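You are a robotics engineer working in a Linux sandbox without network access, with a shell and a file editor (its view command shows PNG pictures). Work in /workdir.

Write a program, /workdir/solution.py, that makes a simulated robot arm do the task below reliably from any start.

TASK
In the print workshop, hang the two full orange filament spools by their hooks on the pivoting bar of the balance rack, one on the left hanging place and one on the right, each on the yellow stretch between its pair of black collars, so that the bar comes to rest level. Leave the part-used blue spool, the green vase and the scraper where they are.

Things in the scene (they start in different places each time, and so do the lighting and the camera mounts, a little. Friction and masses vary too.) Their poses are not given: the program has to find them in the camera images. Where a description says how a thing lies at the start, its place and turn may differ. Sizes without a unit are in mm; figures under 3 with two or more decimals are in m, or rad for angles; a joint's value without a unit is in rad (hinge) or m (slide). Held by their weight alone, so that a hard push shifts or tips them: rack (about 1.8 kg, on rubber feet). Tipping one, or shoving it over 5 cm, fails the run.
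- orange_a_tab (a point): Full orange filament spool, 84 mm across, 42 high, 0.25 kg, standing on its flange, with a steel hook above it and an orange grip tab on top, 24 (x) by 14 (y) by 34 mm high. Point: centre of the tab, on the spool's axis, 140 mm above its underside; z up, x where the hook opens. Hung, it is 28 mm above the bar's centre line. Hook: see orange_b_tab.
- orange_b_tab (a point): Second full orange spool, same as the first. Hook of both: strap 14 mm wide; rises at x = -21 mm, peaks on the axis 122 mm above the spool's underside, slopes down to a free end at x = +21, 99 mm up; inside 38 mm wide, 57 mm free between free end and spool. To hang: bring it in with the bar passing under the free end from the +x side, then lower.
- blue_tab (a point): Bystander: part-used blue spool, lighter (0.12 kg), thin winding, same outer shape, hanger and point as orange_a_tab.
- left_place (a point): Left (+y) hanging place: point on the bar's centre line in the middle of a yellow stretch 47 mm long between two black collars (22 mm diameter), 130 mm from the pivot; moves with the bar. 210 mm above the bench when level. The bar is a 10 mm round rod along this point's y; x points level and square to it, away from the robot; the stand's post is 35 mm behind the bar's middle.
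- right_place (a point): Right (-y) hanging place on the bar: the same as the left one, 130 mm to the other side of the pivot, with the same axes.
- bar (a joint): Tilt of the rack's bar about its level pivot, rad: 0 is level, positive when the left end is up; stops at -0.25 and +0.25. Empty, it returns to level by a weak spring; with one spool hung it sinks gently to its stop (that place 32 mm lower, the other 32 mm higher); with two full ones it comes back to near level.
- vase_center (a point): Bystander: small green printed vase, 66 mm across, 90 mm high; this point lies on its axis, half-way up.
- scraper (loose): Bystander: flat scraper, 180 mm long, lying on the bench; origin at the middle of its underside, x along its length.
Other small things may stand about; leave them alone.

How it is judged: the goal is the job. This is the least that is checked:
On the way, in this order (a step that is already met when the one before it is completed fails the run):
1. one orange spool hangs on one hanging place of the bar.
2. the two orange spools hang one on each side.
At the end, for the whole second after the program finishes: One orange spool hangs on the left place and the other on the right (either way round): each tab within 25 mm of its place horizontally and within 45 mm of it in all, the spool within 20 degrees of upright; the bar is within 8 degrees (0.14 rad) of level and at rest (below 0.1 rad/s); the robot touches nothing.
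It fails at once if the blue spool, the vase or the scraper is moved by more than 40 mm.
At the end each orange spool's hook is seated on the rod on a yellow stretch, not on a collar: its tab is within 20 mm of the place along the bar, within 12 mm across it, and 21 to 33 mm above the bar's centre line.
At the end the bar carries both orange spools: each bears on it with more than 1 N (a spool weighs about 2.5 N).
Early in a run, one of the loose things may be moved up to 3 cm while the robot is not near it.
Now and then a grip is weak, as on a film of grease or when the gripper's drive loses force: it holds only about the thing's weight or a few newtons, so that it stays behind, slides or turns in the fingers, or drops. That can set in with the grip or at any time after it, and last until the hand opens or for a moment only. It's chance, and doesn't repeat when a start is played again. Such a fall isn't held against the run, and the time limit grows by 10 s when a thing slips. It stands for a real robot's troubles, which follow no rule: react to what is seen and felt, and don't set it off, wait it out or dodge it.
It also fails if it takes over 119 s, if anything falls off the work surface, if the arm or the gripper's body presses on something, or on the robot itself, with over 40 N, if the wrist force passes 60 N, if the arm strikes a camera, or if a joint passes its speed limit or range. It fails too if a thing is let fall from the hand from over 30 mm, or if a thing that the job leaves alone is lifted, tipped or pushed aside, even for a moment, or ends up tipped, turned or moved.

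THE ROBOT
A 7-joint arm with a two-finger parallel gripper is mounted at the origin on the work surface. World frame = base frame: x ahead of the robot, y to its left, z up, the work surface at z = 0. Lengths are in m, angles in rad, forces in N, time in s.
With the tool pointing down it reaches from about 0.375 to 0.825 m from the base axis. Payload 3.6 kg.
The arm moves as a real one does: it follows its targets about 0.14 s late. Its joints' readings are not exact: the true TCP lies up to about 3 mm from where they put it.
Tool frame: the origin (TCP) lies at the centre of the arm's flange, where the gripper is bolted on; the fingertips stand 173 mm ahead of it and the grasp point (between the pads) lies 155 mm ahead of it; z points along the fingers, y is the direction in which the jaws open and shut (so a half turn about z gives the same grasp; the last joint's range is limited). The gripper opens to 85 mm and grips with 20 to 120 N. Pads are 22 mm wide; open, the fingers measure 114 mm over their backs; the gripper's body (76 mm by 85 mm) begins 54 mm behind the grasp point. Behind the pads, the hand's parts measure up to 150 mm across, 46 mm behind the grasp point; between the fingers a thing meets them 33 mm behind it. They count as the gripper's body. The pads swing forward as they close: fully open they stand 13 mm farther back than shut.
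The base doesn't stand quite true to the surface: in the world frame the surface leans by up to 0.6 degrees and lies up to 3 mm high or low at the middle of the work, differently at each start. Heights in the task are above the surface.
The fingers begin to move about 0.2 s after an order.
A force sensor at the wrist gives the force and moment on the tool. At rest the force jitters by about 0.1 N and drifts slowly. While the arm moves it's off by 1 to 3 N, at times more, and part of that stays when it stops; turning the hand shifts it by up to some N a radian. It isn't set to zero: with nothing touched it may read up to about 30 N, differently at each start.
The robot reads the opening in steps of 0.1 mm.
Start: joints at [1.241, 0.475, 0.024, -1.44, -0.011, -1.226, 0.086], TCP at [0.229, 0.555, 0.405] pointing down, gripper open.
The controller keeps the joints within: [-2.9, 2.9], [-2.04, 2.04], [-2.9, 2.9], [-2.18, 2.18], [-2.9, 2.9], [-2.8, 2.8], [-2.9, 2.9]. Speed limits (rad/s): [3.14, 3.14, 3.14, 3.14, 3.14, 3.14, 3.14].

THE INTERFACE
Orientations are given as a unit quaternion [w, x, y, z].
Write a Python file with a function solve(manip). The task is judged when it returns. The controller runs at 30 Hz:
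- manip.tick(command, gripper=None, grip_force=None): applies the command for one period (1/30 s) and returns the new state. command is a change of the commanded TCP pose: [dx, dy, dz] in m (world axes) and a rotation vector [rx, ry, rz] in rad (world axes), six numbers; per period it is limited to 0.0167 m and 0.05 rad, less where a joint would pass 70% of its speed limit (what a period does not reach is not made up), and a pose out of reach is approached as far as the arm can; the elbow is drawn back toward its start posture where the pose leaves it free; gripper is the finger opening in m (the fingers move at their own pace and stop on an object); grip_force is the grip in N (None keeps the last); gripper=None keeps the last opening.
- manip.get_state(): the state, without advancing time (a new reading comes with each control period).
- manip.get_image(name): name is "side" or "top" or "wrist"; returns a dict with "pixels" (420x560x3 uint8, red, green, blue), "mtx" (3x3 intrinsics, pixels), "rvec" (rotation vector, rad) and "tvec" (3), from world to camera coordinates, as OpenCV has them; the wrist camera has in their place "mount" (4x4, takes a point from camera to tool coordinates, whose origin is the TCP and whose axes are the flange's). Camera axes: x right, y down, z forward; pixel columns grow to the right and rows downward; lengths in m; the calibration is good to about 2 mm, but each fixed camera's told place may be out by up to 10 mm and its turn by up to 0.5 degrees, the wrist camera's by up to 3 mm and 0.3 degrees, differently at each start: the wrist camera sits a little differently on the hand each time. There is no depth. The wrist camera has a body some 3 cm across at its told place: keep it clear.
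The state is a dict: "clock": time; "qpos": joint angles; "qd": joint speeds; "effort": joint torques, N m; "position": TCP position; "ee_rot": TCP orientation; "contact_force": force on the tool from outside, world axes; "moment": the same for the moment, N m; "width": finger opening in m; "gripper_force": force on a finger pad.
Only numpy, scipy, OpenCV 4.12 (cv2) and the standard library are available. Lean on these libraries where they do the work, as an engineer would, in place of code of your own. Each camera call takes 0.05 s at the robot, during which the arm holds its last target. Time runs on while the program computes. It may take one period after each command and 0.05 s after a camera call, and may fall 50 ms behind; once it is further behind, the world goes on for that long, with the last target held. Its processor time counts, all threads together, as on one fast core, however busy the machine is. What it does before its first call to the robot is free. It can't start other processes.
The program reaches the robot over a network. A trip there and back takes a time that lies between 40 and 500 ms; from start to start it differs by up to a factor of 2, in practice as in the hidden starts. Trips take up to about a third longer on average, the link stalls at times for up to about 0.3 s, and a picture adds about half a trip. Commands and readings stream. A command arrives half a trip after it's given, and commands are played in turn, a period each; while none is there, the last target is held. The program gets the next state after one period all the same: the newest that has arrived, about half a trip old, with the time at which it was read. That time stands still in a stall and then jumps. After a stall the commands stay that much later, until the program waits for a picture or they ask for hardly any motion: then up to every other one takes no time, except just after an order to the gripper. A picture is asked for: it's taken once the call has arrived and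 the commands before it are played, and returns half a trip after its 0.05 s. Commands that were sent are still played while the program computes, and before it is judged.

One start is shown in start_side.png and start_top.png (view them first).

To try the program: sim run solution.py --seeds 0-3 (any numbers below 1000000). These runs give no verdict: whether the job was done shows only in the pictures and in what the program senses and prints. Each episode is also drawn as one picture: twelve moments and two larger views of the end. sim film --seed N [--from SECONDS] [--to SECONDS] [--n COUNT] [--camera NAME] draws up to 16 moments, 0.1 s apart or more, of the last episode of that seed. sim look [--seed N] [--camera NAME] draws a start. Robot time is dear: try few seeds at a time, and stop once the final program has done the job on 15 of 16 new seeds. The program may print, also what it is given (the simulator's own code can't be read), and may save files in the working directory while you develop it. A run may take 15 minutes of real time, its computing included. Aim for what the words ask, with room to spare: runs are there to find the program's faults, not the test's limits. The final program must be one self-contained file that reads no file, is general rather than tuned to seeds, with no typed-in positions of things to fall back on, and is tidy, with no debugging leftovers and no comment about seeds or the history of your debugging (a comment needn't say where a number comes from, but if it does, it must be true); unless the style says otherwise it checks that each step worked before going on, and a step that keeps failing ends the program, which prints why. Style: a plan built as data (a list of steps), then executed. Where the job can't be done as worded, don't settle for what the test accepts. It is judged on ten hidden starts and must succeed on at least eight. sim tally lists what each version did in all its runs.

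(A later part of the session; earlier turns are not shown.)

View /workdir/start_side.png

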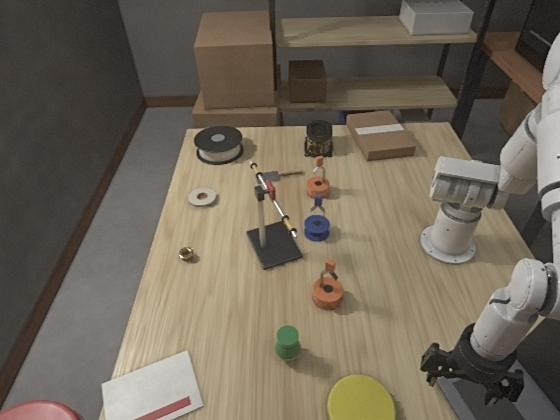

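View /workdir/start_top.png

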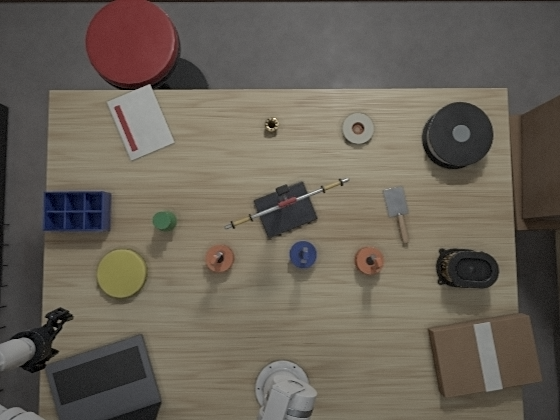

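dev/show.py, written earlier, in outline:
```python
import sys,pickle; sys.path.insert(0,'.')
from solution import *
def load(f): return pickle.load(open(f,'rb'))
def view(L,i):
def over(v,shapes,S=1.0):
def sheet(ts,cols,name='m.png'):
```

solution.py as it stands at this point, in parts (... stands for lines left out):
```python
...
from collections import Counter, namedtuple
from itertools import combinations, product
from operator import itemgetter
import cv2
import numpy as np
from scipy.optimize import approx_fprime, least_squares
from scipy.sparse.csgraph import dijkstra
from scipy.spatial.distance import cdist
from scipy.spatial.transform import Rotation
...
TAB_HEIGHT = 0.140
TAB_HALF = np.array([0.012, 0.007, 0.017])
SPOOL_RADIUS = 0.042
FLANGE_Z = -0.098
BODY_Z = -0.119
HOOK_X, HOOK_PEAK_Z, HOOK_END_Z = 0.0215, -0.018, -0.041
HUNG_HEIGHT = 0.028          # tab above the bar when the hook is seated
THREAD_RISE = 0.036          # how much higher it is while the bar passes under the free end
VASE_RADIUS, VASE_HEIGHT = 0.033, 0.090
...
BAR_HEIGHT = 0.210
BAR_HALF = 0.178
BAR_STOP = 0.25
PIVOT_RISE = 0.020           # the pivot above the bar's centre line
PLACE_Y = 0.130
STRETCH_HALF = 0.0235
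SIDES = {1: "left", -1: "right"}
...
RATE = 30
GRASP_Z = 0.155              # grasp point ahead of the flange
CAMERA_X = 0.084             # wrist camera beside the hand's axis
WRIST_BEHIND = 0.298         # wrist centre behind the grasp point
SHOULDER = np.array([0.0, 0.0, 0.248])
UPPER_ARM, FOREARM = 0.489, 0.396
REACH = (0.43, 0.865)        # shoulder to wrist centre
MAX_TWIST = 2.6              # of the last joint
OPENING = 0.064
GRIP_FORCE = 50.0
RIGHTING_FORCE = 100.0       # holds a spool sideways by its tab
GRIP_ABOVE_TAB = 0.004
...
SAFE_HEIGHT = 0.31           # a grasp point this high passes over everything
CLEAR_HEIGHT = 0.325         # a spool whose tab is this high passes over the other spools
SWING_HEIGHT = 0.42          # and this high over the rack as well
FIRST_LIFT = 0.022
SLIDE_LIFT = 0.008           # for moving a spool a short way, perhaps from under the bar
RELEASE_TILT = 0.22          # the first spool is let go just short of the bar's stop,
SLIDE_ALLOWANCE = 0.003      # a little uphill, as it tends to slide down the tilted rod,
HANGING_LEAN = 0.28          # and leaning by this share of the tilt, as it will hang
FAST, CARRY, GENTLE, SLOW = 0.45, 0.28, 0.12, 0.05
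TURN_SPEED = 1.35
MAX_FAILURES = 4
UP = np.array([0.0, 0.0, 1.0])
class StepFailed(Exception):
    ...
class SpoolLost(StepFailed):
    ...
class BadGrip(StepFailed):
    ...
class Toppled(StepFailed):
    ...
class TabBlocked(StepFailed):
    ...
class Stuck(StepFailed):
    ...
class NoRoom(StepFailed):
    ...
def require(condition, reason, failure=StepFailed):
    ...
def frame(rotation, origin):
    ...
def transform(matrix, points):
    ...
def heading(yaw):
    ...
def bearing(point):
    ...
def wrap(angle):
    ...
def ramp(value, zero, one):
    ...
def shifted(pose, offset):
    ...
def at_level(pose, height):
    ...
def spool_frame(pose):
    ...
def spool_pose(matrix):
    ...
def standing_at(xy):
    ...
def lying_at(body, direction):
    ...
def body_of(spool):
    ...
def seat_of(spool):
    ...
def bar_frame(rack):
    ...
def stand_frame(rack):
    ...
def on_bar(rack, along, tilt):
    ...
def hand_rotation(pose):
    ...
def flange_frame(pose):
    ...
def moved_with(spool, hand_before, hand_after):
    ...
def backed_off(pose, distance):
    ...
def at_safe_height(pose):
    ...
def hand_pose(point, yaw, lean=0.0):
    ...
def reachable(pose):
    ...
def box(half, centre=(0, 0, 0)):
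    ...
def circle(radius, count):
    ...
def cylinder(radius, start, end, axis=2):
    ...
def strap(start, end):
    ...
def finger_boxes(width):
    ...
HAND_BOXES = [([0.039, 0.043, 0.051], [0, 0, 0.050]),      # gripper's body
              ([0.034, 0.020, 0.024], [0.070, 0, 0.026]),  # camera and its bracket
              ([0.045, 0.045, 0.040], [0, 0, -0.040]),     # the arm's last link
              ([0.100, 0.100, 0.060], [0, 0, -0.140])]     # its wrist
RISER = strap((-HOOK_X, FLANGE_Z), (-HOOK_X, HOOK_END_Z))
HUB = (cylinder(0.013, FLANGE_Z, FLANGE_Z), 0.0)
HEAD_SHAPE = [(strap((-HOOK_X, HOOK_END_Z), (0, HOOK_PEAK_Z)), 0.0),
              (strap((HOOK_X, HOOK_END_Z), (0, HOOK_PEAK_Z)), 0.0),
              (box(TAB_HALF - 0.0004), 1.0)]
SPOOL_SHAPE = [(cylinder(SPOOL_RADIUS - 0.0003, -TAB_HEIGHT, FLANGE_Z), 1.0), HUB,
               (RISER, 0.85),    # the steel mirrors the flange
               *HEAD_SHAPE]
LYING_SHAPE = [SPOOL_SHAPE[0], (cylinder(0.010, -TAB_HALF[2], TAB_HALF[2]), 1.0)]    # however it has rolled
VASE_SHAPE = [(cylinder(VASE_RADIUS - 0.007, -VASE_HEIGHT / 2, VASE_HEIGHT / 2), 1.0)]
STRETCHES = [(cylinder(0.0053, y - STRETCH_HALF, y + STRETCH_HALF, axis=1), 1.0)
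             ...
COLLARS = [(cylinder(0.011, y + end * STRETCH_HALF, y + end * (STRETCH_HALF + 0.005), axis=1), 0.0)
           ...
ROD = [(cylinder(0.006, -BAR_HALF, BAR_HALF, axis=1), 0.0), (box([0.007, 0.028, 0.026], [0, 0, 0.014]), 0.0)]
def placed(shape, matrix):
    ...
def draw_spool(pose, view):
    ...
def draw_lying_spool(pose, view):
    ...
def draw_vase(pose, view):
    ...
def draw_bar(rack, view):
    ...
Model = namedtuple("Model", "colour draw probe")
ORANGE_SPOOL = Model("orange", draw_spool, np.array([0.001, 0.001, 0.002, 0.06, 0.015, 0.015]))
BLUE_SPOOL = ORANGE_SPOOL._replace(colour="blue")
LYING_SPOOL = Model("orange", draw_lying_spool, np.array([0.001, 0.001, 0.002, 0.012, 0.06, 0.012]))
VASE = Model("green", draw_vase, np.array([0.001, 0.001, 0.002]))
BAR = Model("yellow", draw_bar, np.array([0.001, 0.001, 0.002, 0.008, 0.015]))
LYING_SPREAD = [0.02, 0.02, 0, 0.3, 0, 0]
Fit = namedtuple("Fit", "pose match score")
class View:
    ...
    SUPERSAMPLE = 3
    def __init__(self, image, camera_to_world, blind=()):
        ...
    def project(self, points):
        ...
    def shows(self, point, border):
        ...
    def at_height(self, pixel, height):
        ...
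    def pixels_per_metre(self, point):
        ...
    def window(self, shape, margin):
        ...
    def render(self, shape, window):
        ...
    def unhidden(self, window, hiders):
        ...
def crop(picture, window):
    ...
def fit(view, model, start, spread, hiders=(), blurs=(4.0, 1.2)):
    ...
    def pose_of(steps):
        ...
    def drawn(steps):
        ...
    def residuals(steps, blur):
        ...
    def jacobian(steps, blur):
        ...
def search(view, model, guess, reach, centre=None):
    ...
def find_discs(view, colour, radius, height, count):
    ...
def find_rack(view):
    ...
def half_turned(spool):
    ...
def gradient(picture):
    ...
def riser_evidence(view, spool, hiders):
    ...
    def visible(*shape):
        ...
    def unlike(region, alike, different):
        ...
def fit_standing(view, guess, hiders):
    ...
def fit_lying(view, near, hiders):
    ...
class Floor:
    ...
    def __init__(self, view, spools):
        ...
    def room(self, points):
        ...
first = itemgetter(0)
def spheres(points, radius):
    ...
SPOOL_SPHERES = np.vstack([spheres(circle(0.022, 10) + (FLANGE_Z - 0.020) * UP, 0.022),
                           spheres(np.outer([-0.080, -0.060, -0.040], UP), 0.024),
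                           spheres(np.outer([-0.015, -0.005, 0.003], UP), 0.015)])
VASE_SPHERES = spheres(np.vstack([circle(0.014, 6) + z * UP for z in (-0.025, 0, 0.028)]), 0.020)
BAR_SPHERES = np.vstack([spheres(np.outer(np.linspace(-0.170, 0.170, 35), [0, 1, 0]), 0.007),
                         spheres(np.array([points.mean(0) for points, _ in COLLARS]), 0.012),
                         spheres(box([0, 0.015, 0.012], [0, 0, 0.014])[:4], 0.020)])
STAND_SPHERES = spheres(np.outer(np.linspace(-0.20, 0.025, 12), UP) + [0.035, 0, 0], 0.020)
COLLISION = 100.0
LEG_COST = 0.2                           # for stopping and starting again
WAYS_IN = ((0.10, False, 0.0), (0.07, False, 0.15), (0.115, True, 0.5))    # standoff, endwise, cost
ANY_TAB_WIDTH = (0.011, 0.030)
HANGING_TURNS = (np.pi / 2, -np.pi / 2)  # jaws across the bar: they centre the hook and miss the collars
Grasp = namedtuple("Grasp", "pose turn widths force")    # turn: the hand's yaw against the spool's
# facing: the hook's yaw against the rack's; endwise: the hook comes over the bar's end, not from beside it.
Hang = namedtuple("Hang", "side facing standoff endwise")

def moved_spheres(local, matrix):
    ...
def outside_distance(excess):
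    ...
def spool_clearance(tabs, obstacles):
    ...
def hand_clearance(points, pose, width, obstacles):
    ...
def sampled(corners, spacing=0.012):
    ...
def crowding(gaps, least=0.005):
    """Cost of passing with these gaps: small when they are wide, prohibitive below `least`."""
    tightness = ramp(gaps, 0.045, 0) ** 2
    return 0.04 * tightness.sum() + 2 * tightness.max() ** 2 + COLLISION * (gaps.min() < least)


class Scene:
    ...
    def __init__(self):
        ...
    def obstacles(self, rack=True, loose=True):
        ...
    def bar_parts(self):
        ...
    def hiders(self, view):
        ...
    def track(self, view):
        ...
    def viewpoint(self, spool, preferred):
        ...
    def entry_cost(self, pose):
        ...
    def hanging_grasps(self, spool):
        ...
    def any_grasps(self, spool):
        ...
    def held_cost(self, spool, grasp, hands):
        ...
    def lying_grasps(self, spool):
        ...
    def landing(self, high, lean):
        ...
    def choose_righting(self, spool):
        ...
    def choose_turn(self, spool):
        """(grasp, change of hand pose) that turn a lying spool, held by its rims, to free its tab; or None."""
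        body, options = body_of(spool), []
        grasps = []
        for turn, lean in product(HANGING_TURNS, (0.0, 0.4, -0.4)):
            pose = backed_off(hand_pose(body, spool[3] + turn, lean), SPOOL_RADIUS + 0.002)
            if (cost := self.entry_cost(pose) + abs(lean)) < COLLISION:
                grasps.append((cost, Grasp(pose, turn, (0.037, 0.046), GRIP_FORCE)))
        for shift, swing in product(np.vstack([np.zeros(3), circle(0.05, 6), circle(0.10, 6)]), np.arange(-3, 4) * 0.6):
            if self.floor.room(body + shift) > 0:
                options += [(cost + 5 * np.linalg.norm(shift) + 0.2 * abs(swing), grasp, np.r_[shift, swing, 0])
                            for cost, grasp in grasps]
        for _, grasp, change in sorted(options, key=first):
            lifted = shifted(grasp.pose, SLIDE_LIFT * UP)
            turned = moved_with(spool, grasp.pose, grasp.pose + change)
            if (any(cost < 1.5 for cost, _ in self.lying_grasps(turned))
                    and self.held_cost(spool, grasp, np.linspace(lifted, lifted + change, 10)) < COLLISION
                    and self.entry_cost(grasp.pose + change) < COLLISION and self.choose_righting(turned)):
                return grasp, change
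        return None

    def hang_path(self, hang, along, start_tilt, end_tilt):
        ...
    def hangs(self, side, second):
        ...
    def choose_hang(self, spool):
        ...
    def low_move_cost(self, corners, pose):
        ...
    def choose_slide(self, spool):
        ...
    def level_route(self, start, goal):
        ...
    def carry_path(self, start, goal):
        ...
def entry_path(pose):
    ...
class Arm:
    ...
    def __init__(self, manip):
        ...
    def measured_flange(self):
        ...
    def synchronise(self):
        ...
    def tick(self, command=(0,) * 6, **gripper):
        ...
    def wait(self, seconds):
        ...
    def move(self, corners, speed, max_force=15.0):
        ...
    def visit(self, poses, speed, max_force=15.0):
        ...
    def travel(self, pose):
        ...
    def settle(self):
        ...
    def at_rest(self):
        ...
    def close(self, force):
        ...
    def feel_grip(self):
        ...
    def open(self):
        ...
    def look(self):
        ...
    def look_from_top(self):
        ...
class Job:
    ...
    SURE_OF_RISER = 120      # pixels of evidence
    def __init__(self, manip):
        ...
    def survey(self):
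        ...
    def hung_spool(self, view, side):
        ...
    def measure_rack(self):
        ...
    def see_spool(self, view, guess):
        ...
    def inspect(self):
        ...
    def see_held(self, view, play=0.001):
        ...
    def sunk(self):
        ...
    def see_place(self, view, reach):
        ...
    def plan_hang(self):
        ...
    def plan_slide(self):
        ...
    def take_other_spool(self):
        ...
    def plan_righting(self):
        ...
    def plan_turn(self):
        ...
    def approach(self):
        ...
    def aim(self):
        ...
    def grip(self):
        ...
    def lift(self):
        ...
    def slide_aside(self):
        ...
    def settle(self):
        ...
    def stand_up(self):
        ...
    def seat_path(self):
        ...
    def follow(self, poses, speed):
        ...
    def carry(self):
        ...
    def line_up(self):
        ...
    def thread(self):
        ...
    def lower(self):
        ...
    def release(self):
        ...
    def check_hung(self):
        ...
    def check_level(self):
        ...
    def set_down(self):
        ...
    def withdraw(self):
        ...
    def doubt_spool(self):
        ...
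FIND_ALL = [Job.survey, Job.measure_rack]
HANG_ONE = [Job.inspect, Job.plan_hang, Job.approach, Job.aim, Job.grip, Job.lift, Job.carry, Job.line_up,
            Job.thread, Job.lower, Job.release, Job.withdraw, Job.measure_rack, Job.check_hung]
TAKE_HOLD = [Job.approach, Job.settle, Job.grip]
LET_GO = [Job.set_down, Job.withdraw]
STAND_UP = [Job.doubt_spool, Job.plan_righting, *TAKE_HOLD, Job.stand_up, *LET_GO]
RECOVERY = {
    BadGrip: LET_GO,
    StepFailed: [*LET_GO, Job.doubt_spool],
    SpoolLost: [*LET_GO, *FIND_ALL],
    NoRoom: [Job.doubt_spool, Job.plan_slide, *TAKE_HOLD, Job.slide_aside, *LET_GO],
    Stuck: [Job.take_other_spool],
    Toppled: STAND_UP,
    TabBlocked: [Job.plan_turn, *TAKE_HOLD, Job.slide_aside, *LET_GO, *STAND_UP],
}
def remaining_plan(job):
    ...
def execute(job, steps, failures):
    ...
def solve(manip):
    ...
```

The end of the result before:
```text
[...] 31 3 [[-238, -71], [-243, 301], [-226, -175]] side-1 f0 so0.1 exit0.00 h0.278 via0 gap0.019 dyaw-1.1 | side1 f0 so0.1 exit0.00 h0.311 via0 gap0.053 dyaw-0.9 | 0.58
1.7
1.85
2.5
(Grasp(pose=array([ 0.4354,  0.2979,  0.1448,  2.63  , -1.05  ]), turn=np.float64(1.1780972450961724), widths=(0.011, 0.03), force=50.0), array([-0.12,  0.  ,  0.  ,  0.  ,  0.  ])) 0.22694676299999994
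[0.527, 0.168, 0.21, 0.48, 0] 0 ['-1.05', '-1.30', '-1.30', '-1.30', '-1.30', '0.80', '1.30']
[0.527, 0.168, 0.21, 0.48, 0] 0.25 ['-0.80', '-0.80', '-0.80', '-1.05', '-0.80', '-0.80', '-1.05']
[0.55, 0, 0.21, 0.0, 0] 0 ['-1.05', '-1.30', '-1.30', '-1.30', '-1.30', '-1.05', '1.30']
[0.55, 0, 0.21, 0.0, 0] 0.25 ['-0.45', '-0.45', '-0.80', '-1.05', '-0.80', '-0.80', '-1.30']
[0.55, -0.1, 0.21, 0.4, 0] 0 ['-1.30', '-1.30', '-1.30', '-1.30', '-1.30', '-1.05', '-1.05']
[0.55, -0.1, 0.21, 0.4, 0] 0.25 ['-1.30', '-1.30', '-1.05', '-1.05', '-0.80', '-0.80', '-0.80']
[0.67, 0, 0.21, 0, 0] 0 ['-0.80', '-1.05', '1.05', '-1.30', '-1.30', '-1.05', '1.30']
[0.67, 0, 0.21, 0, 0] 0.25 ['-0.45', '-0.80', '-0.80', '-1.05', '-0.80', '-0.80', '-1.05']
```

```bash
cd /workdir; sed -i 's/+ 2 \* tightness.max() \*\* 2/+ 4 * tightness.max() ** 2/; s/(0.115, True, 0.5)/(0.115, True, 0.3)/; s/any(cost < 1.5 for/any(cost < 2 for/' solution.py; python3 dev/t6.py > t6.txt; grep -c so0.115 t6.txt; grep -E "gap0.0[01]|gap-|STUCK|NOP" t6.txt; python3 dev/t5.py | grep -E "^0\.[0-9]+ "
for w in 0 2; do python3 dev/mk.py dev/drop.py; echo "WHICH=$w" >> dev/run.py; cp dev/run.py dev/run$w.py; done; python3 dev/mk.py; cp dev/run.py dev/run1.py;  echo "WAYS_IN=WAYS_IN[2:]" >> dev/run1.py
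F='cut -c1-170'; (sim run dev/run.py --seeds 8; sim run dev/run2.py --seeds 10; sim run dev/run1.py --seeds 11; sim run dev/run0.py --seeds 14) | cut -c1-170 | grep -vE " (aim|grip|lift) "
```

```text
14
13 3 [[-125, 168], [-145, 52], [-136, -197]] side-1 f0 so0.1 exit0.00 h0.278 via0 gap0.057 dyaw1.0 | side1 f0 so0.07 exit0.00 h0.329 via0 gap0.019 dyaw0.5 | 1.01
13 3 [[-125, 168], [-145, 52], [-112, -204]] side-1 f0 so0.1 exit0.00 h0.278 via0 gap0.057 dyaw-0.3 | side1 f0 so0.07 exit0.00 h0.329 via0 gap0.019 dyaw1.5 | 0.65
31 3 [[-238, -71], [-243, 301], [-226, -175]] side-1 f0 so0.1 exit0.00 h0.278 via0 gap0.019 dyaw-1.1 | side1 f0 so0.1 exit0.00 h0.311 via0 gap0.053 dyaw-0.9 | 0.57
0.825 0.25721952407500004 1.0097807149999998
0.8 0.3398535695000001 0.8778445729999973
seed 8: ran (88.83 s, 2.39 s of it while the program computed)
  peaks (forces smoothed over 0.04 s; joint_speed as a share of its limit): {'wrist_N': 15.26, 'joint_speed': 0.43}
  printed:
      0.0 measure_rack rack [ 0.5265  0.1675  0.2101  0.4837 -0.0002] 
      4.0 inspect [0.4354 0.2979 0.1448 1.4519 0.0094 0.    ] ev 299
      6.0 plan_slide Grasp(pose=array([ 0.4354,  0.2979,  0.1448,  2.63  , -1.05  ]), turn=np.float64(1.1780972450961724), widths=(0.011, 0.03), force=50.0) [-0.12  0.   
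     16.9 inspect [0.4426 0.302  0.1483 1.0076 0.0078 0.0193] ev 247
     20.5 plan_slide Grasp(pose=array([ 0.4426,  0.302 ,  0.1483,  2.5784, -1.05  ]), turn=np.float64(1.5707963267948966), widths=(0.011, 0.03), force=50.0) [-0.12  0.   
     33.5 inspect [0.3234 0.3045 0.1477 0.9705 0.0046 0.0231] ev 218
     36.8 plan_hang Hang(side=1, facing=0.0, standoff=0.1, endwise=False) turn -1.57
     46.3 line_up inhand [ -0.5  -1.6 162.3] ypr [0.495 0.017 0.011] rack [0.529  0.1687]
     47.2 thread inhand [ -0.5  -1.7 162.4] ypr [0.479 0.012 0.012]
     54.0 measure_rack rack [ 0.5256  0.1697  0.2103  0.4884 -0.25  ] 1:[  0.6 130.1   0. ] rp[-0.06  0.01]
     56.9 inspect [ 0.4444  0.0527  0.1457  2.4332  0.0059 -0.0129] ev 252
     59.0 plan_hang Hang(side=-1, facing=0.0, standoff=0.1, endwise=False) turn 1.57
     74.3 line_up inhand [ -1.4  -1.1 161.9] ypr [ 0.472 -0.001 -0.005] rack [0.5245 0.1664]
     75.6 thread inhand [ -2.   -1.2 162.9] ypr [ 0.489  0.001 -0.007]
     82.3 measure_rack rack [0.5259 0.1663 0.2097 0.4794 0.0033] 1:[  0.5 130.4  -0. ] rp[0.   0.01] -1:[   0.3 -133.2    0. ] rp[0. 0.]
    Both spools hang; the bar rests 0.6 degrees off level.
    log dev/d/r216626027_16205.pkl
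seed 8 drawn, picture: /workdir/pics/film_23_8.png
1 run
seed 10: ran (90.18 s, 2.23 s of it while the program computed)
  peaks (forces smoothed over 0.04 s; joint_speed as a share of its limit): {'wrist_N': 6.31, 'joint_speed': 0.36}
  printed:
      0.0 measure_rack rack [ 0.6867 -0.0614  0.2075 -0.0256  0.0001] 
      4.6 inspect [ 0.5282  0.1032  0.1408 -0.5986 -0.0017  0.0109] ev 306
      6.6 plan_hang Hang(side=1, facing=0.0, standoff=0.1, endwise=False) turn 1.57
     15.2 line_up inhand [  0.5  -2.2 158.7] ypr [-0.025 -0.018 -0.001] rack [ 0.6876 -0.0691]
     16.4 thread inhand [  0.   -2.3 159.2] ypr [-0.021 -0.014  0.001]
     22.9 measure_rack rack [ 0.6858 -0.0628  0.2072 -0.0238 -0.25  ] 1:[  0.2 132.7   0.7] rp[-0.07  0.01]
     25.8 inspect [ 0.3542  0.2302  0.1434 -0.4643  0.0001  0.0148] ev 312
     28.6 plan_hang Hang(side=-1, facing=0.0, standoff=0.1, endwise=False) turn 1.57
    forced drop 39.15 [ 0.584  -0.1943  0.3082  1.547   0.    ]
    39.9 s, line_up: the spool slid out of the fingers
     44.4 measure_rack rack [ 0.6864 -0.0616  0.2073 -0.0223 -0.25  ] 1:[  0.3 133.7   0.9] rp[-0.06  0.02]
     48.6 inspect [ 0.6404 -0.2214  0.1408  0.2275  0.0063  0.009 ] ev 243
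     50.9 plan_slide Grasp(pose=array([ 0.6404, -0.2214,  0.1408, -2.9141, -0.45  ]), turn=np.float64(3.141592653589793), widths=(0.011, 0.03), force=50.0) [-0.0425 -0.07
     63.2 inspect [ 0.599  -0.2953  0.1419  0.2083  0.0043  0.007 ] ev 318
     67.1 plan_hang Hang(side=-1, facing=0.0, standoff=0.1, endwise=False) turn -1.57
     76.0 line_up inhand [  0.1  -2.4 159.3] ypr [-0.036  0.015  0.009] rack [ 0.6875 -0.0651]
     77.2 thread inhand [ -0.3  -2.5 159.8] ypr [-0.026  0.013  0.012]
     83.8 measure_rack rack [ 0.6852 -0.0638  0.2063 -0.0269  0.0217] 1:[  0.4 133.4  -0.1] rp[0.03 0.01] -1:[   0.6 -138.7    0.2] rp[0.03 0.02]
    Both spools hang; the bar rests 1.2 degrees off level.
    log dev/d/r216742575_48137.pkl
seed 10 drawn, picture: /workdir/pics/film_24_10.png
1 run
seed 11: ran (57.58 s, 1.5 s of it while the program computed)
  peaks (forces smoothed over 0.04 s; joint_speed as a share of its limit): {'wrist_N': 4.46, 'joint_speed': 0.41}
  printed:
      0.0 measure_rack rack [ 0.6098  0.0448  0.2073 -0.418  -0.0008] 
      4.2 inspect [ 0.5328 -0.2466  0.1432 -2.9627  0.0038 -0.0093] ev 167
      6.7 plan_hang Hang(side=-1, facing=0.0, standoff=0.115, endwise=True) turn 1.57
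     17.8 line_up inhand [ -0.5   1.1 161.3] ypr [-0.426 -0.009  0.004] rack [0.6111 0.0444]
     18.7 thread inhand [ -0.7   1.2 161.7] ypr [-0.419 -0.009  0.004]
     25.5 measure_rack rack [ 0.6101  0.0438  0.2059 -0.418   0.25  ] -1:[  -0.9 -129.    -0.3] rp[ 0.06 -0.  ]
     28.5 inspect [ 0.3643  0.2647  0.1394 -0.5006 -0.0114 -0.0021] ev 237
     31.1 plan_hang Hang(side=1, facing=3.141592653589793, standoff=0.115, endwise=True) turn 1.57
     42.8 line_up inhand [  0.    1.  161.5] ypr [ 2.71  -0.005 -0.003] rack [0.613  0.0469]
     44.2 thread inhand [ -0.8   0.7 162.7] ypr [ 2.716 -0.003 -0.003]
     51.1 measure_rack rack [ 0.6089  0.0466  0.2054 -0.4128 -0.0009] 1:[  0.9 132.    0. ] rp[-0.    0.01] -1:[   0.3 -128.5    0. ] rp[ 0.01 -0.01]
    Both spools hang; the bar rests -0.2 degrees off level.
    log dev/d/r216817972_100593.pkl
seed 11 drawn, picture: /workdir/pics/film_25_11.png
1 run
seed 14: ran (80.02 s, 3.48 s of it while the program computed)
  peaks (forces smoothed over 0.04 s; joint_speed as a share of its limit): {'wrist_N': 7.71, 'joint_speed': 0.44}
  printed:
      0.0 measure_rack rack [ 0.6332 -0.1318  0.2117 -0.183  -0.0002] 
      4.7 inspect [ 0.564   0.0648  0.1421  2.9554 -0.0017 -0.0005] ev 228
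      6.8 plan_hang Hang(side=1, facing=0.0, standoff=0.1, endwise=False) turn -1.57
     19.6 line_up inhand [ -0.2   0.4 161. ] ypr [-0.162  0.009  0.001] rack [ 0.6348 -0.1307]
     20.5 thread inhand [ -0.6   0.6 161.7] ypr [-0.157  0.006  0.   ]
     27.0 measure_rack rack [ 0.6345 -0.1289  0.2116 -0.1781 -0.25  ] 1:[  1.2 142.8   3.3] rp[-0.08 -0.  ]
     29.9 inspect [ 0.5099  0.1977  0.1401 -1.7713 -0.0017 -0.0009] ev 291
     32.5 plan_hang Hang(side=-1, facing=0.0, standoff=0.1, endwise=False) turn 1.57
     42.8 line_up inhand [  0.7   0.4 158.9] ypr [-0.166 -0.009 -0.   ] rack [ 0.6326 -0.1314]
    forced drop 44.6 [ 0.5736 -0.2622  0.3146  1.3929  0.    ]
    45.3 s, thread: the spool slid out of the fingers
     50.1 measure_rack rack [ 0.6341 -0.1313  0.2116 -0.18   -0.25  ] 1:[  1.3 142.9   3.3] rp[-0.08 -0.01]
     54.4 inspect [ 0.4754 -0.2536  0.1409  0.3577 -0.0041 -0.0079] ev 150
     56.7 plan_hang Hang(side=-1, facing=0.0, standoff=0.1, endwise=False) turn -1.57
     66.4 line_up inhand [  1.3   0.4 158.7] ypr [-0.207  0.001 -0.006] rack [ 0.6334 -0.1303]
     67.3 thread inhand [  1.1   0.7 159. ] ypr [-0.206 -0.003 -0.003]
     73.9 measure_rack rack [ 0.6332 -0.1326  0.2114 -0.1785 -0.0096] 1:[  0.4 145.5   0.1] rp[ 0.   -0.01] -1:[   0.7 -135.8   -0.1] rp[0.01 0.  ]
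    Both spools hang; the bar rests -0.2 degrees off level.
    log dev/d/r216922544_70478.pkl
seed 14 drawn, picture: /workdir/pics/film_26_14.png
1 run
```

```bash
cd /workdir; sim film --seed 8 --from 8.5 --to 33 --n 16 --camera side; python3 - <<'E'
import sys,glob; sys.path.insert(0,'dev')
from show import *
L=load('dev/d/r216626027_16205.pkl'); print([(round(t,1),n) for t,n in L['steps']])
for n,s,p in L['states'][::8]:
    if 9.5<s['clock']<16 or 24<s['clock']<31: print(n,round(s['clock'],2),s['position'].round(3),np.round(s['contact_force'],1),round(s['width'],4),round(s['gripper_force'],1))
E
```

```bash
cd /workdir; cp $(ls -t pics/part_*_8.png | head -1) m.png
```

View /workdir/m.png

```text
picture: /workdir/pics/part_2_8.png
[(0.0, 'survey'), (0.0, 'measure_rack'), (4.0, 'inspect'), (6.0, 'plan_hang'), (6.0, 'doubt_spool'), (6.0, 'plan_slide'), (6.0, 'approach'), (10.8, 'settle'), (11.3, 'grip'), (13.7, 'set_down'), (14.0, 'withdraw'), (16.9, 'inspect'), (20.5, 'plan_hang'), (20.5, 'doubt_spool'), (20.5, 'plan_slide'), (20.5, 'approach'), (25.3, 'settle'), (25.7, 'grip'), (27.8, 'slide_aside'), (30.1, 'set_down'), (30.6, 'withdraw'), (33.5, 'inspect'), (36.8, 'plan_hang'), (36.8, 'approach'), (39.7, 'aim'), (40.7, 'grip'), (42.9, 'lift'), (44.3, 'carry'), (46.3, 'line_up'), (47.2, 'thread'), (49.7, 'lower'), (52.4, 'release'), (53.1, 'withdraw'), (54.0, 'measure_rack'), (56.9, 'check_hung'), (56.9, 'inspect'), (59.0, 'plan_hang'), (59.0, 'approach'), (63.1, 'aim'), (64.0, 'grip'), (66.2, 'lift'), (67.7, 'carry'), (74.3, 'line_up'), (75.6, 'thread'), (78.1, 'lower'), (80.9, 'release'), (81.6, 'withdraw'), (82.3, 'measure_rack'), (85.3, 'check_hung'), (85.3, 'check_level')]
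approach 9.71 [0.22  0.419 0.409] [ 1.2  2.3 13. ] 0.064 0.0
approach 9.97 [0.22  0.419 0.358] [ 1.6  2.1 11.9] 0.064 0.0
approach 10.22 [0.22  0.419 0.312] [ 2.1  2.4 11.8] 0.064 0.0
approach 10.51 [0.22  0.419 0.288] [ 1.7  2.9 11.9] 0.064 0.0
approach 10.78 [0.236 0.41  0.275] [ 2.1  2.9 11.7] 0.064 0.0
settle 11.04 [0.266 0.393 0.257] [ 1.6  3.2 11. ] 0.064 0.0
settle 11.31 [0.274 0.388 0.252] [ 1.7  2.8 12.2] 0.064 0.0
grip 11.57 [0.272 0.388 0.251] [ 1.7  2.7 11.8] 0.064 0.0
grip 11.84 [0.272 0.389 0.25 ] [ 1.8  3.  12.2] 0.064 0.0
grip 12.11 [0.285 0.384 0.243] [ 1.9  3.4 12.4] 0.064 0.0
grip 12.37 [0.303 0.373 0.231] [ 1.8  2.6 12.5] 0.064 0.0
grip 12.63 [0.316 0.365 0.223] [ 1.6  3.  11.9] 0.064 0.0
grip 12.91 [0.318 0.364 0.222] [ 2.1  2.8 11.8] 0.064 0.0
grip 13.18 [0.316 0.365 0.222] [ 1.3  1.5 13.1] 0.0282 0.5
grip 13.44 [0.315 0.366 0.222] [ 1.8  2.6 12.7] 0.0236 16.6
set_down 13.71 [0.316 0.365 0.222] [ 1.7  3.5 12.8] 0.0236 14.4
set_down 13.97 [0.316 0.365 0.222] [ 1.5  3.3 12.7] 0.0236 14.3
withdraw 14.24 [0.316 0.365 0.222] [ 1.9  3.1 10.8] 0.0236 14.2
withdraw 14.51 [0.317 0.365 0.223] [ 2.   2.8 12.2] 0.0296 0.0
withdraw 14.75 [0.317 0.365 0.223] [ 2.   2.8 11.8] 0.0636 0.0
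withdraw 15.03 [0.317 0.365 0.223] [ 2.  3. 12.] 0.064 0.0
withdraw 15.3 [0.314 0.365 0.225] [ 2.9  2.7 10.4] 0.064 0.0
withdraw 15.57 [0.282 0.384 0.245] [ 1.6  3.5 11.8] 0.064 0.0
withdraw 15.84 [0.242 0.407 0.271] [ 1.6  1.8 11.9] 0.064 0.0
approach 24.15 [0.235 0.432 0.421] [ 1.3  1.9 12.8] 0.064 0.0
approach 24.43 [0.234 0.433 0.366] [ 1.5  3.2 11.7] 0.064 0.0
approach 24.69 [0.234 0.433 0.316] [ 1.8  2.1 11.3] 0.064 0.0
approach 24.96 [0.235 0.433 0.292] [ 2.   3.1 12. ] 0.064 0.0
approach 25.23 [0.249 0.424 0.28 ] [ 1.6  3.3 12.4] 0.064 0.0
settle 25.49 [0.278 0.405 0.261] [ 2.4  3.4 11.3] 0.064 0.0
grip 25.76 [0.287 0.399 0.255] [ 1.8  2.3 11.8] 0.064 0.0
grip 26.02 [0.286 0.4   0.255] [ 2.3  2.6 12.1] 0.064 0.0
grip 26.29 [0.287 0.4   0.252] [ 1.7  2.6 12.3] 0.064 0.0
grip 26.56 [0.303 0.39  0.242] [ 1.1  2.8 12.1] 0.064 0.0
grip 26.82 [0.319 0.38  0.231] [ 2.3  3.  12.1] 0.064 0.0
grip 27.08 [0.33  0.373 0.226] [ 2.5  1.  12.5] 0.064 0.0
grip 27.36 [0.328 0.374 0.225] [ 2.4  2.8 12.3] 0.0558 0.0
grip 27.62 [0.327 0.375 0.225] [ 2.6  4.  11.3] 0.0231 49.8
slide_aside 27.89 [0.326 0.375 0.225] [ 1.7  2.8 11.1] 0.0231 49.8
slide_aside 28.16 [0.327 0.375 0.225] [ 1.5  2.8 10.8] 0.0231 50.1
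slide_aside 28.43 [0.327 0.375 0.227] [1.8 2.7 8.8] 0.0231 50.2
slide_aside 28.69 [0.327 0.375 0.232] [1.8 2.6 9.7] 0.0231 50.2
slide_aside 28.96 [0.32  0.374 0.234] [ 2.1  2.7 10. ] 0.0231 50.2
slide_aside 29.23 [0.301 0.374 0.233] [1.8 3.  9.5] 0.0231 50.2
slide_aside 29.49 [0.276 0.375 0.233] [1.4 2.3 9.4] 0.0231 50.2
slide_aside 29.75 [0.25  0.375 0.233] [1.9 2.5 9.4] 0.0231 50.2
slide_aside 30.02 [0.224 0.376 0.233] [ 1.5  1.9 10.4] 0.0231 50.2
set_down 30.28 [0.212 0.375 0.233] [1.  2.4 9.3] 0.0231 50.2
set_down 30.56 [0.207 0.375 0.233] [2.1 2.4 9.6] 0.0231 50.2
withdraw 30.82 [0.207 0.375 0.229] [1.5 2.8 9. ] 0.0231 50.2
```

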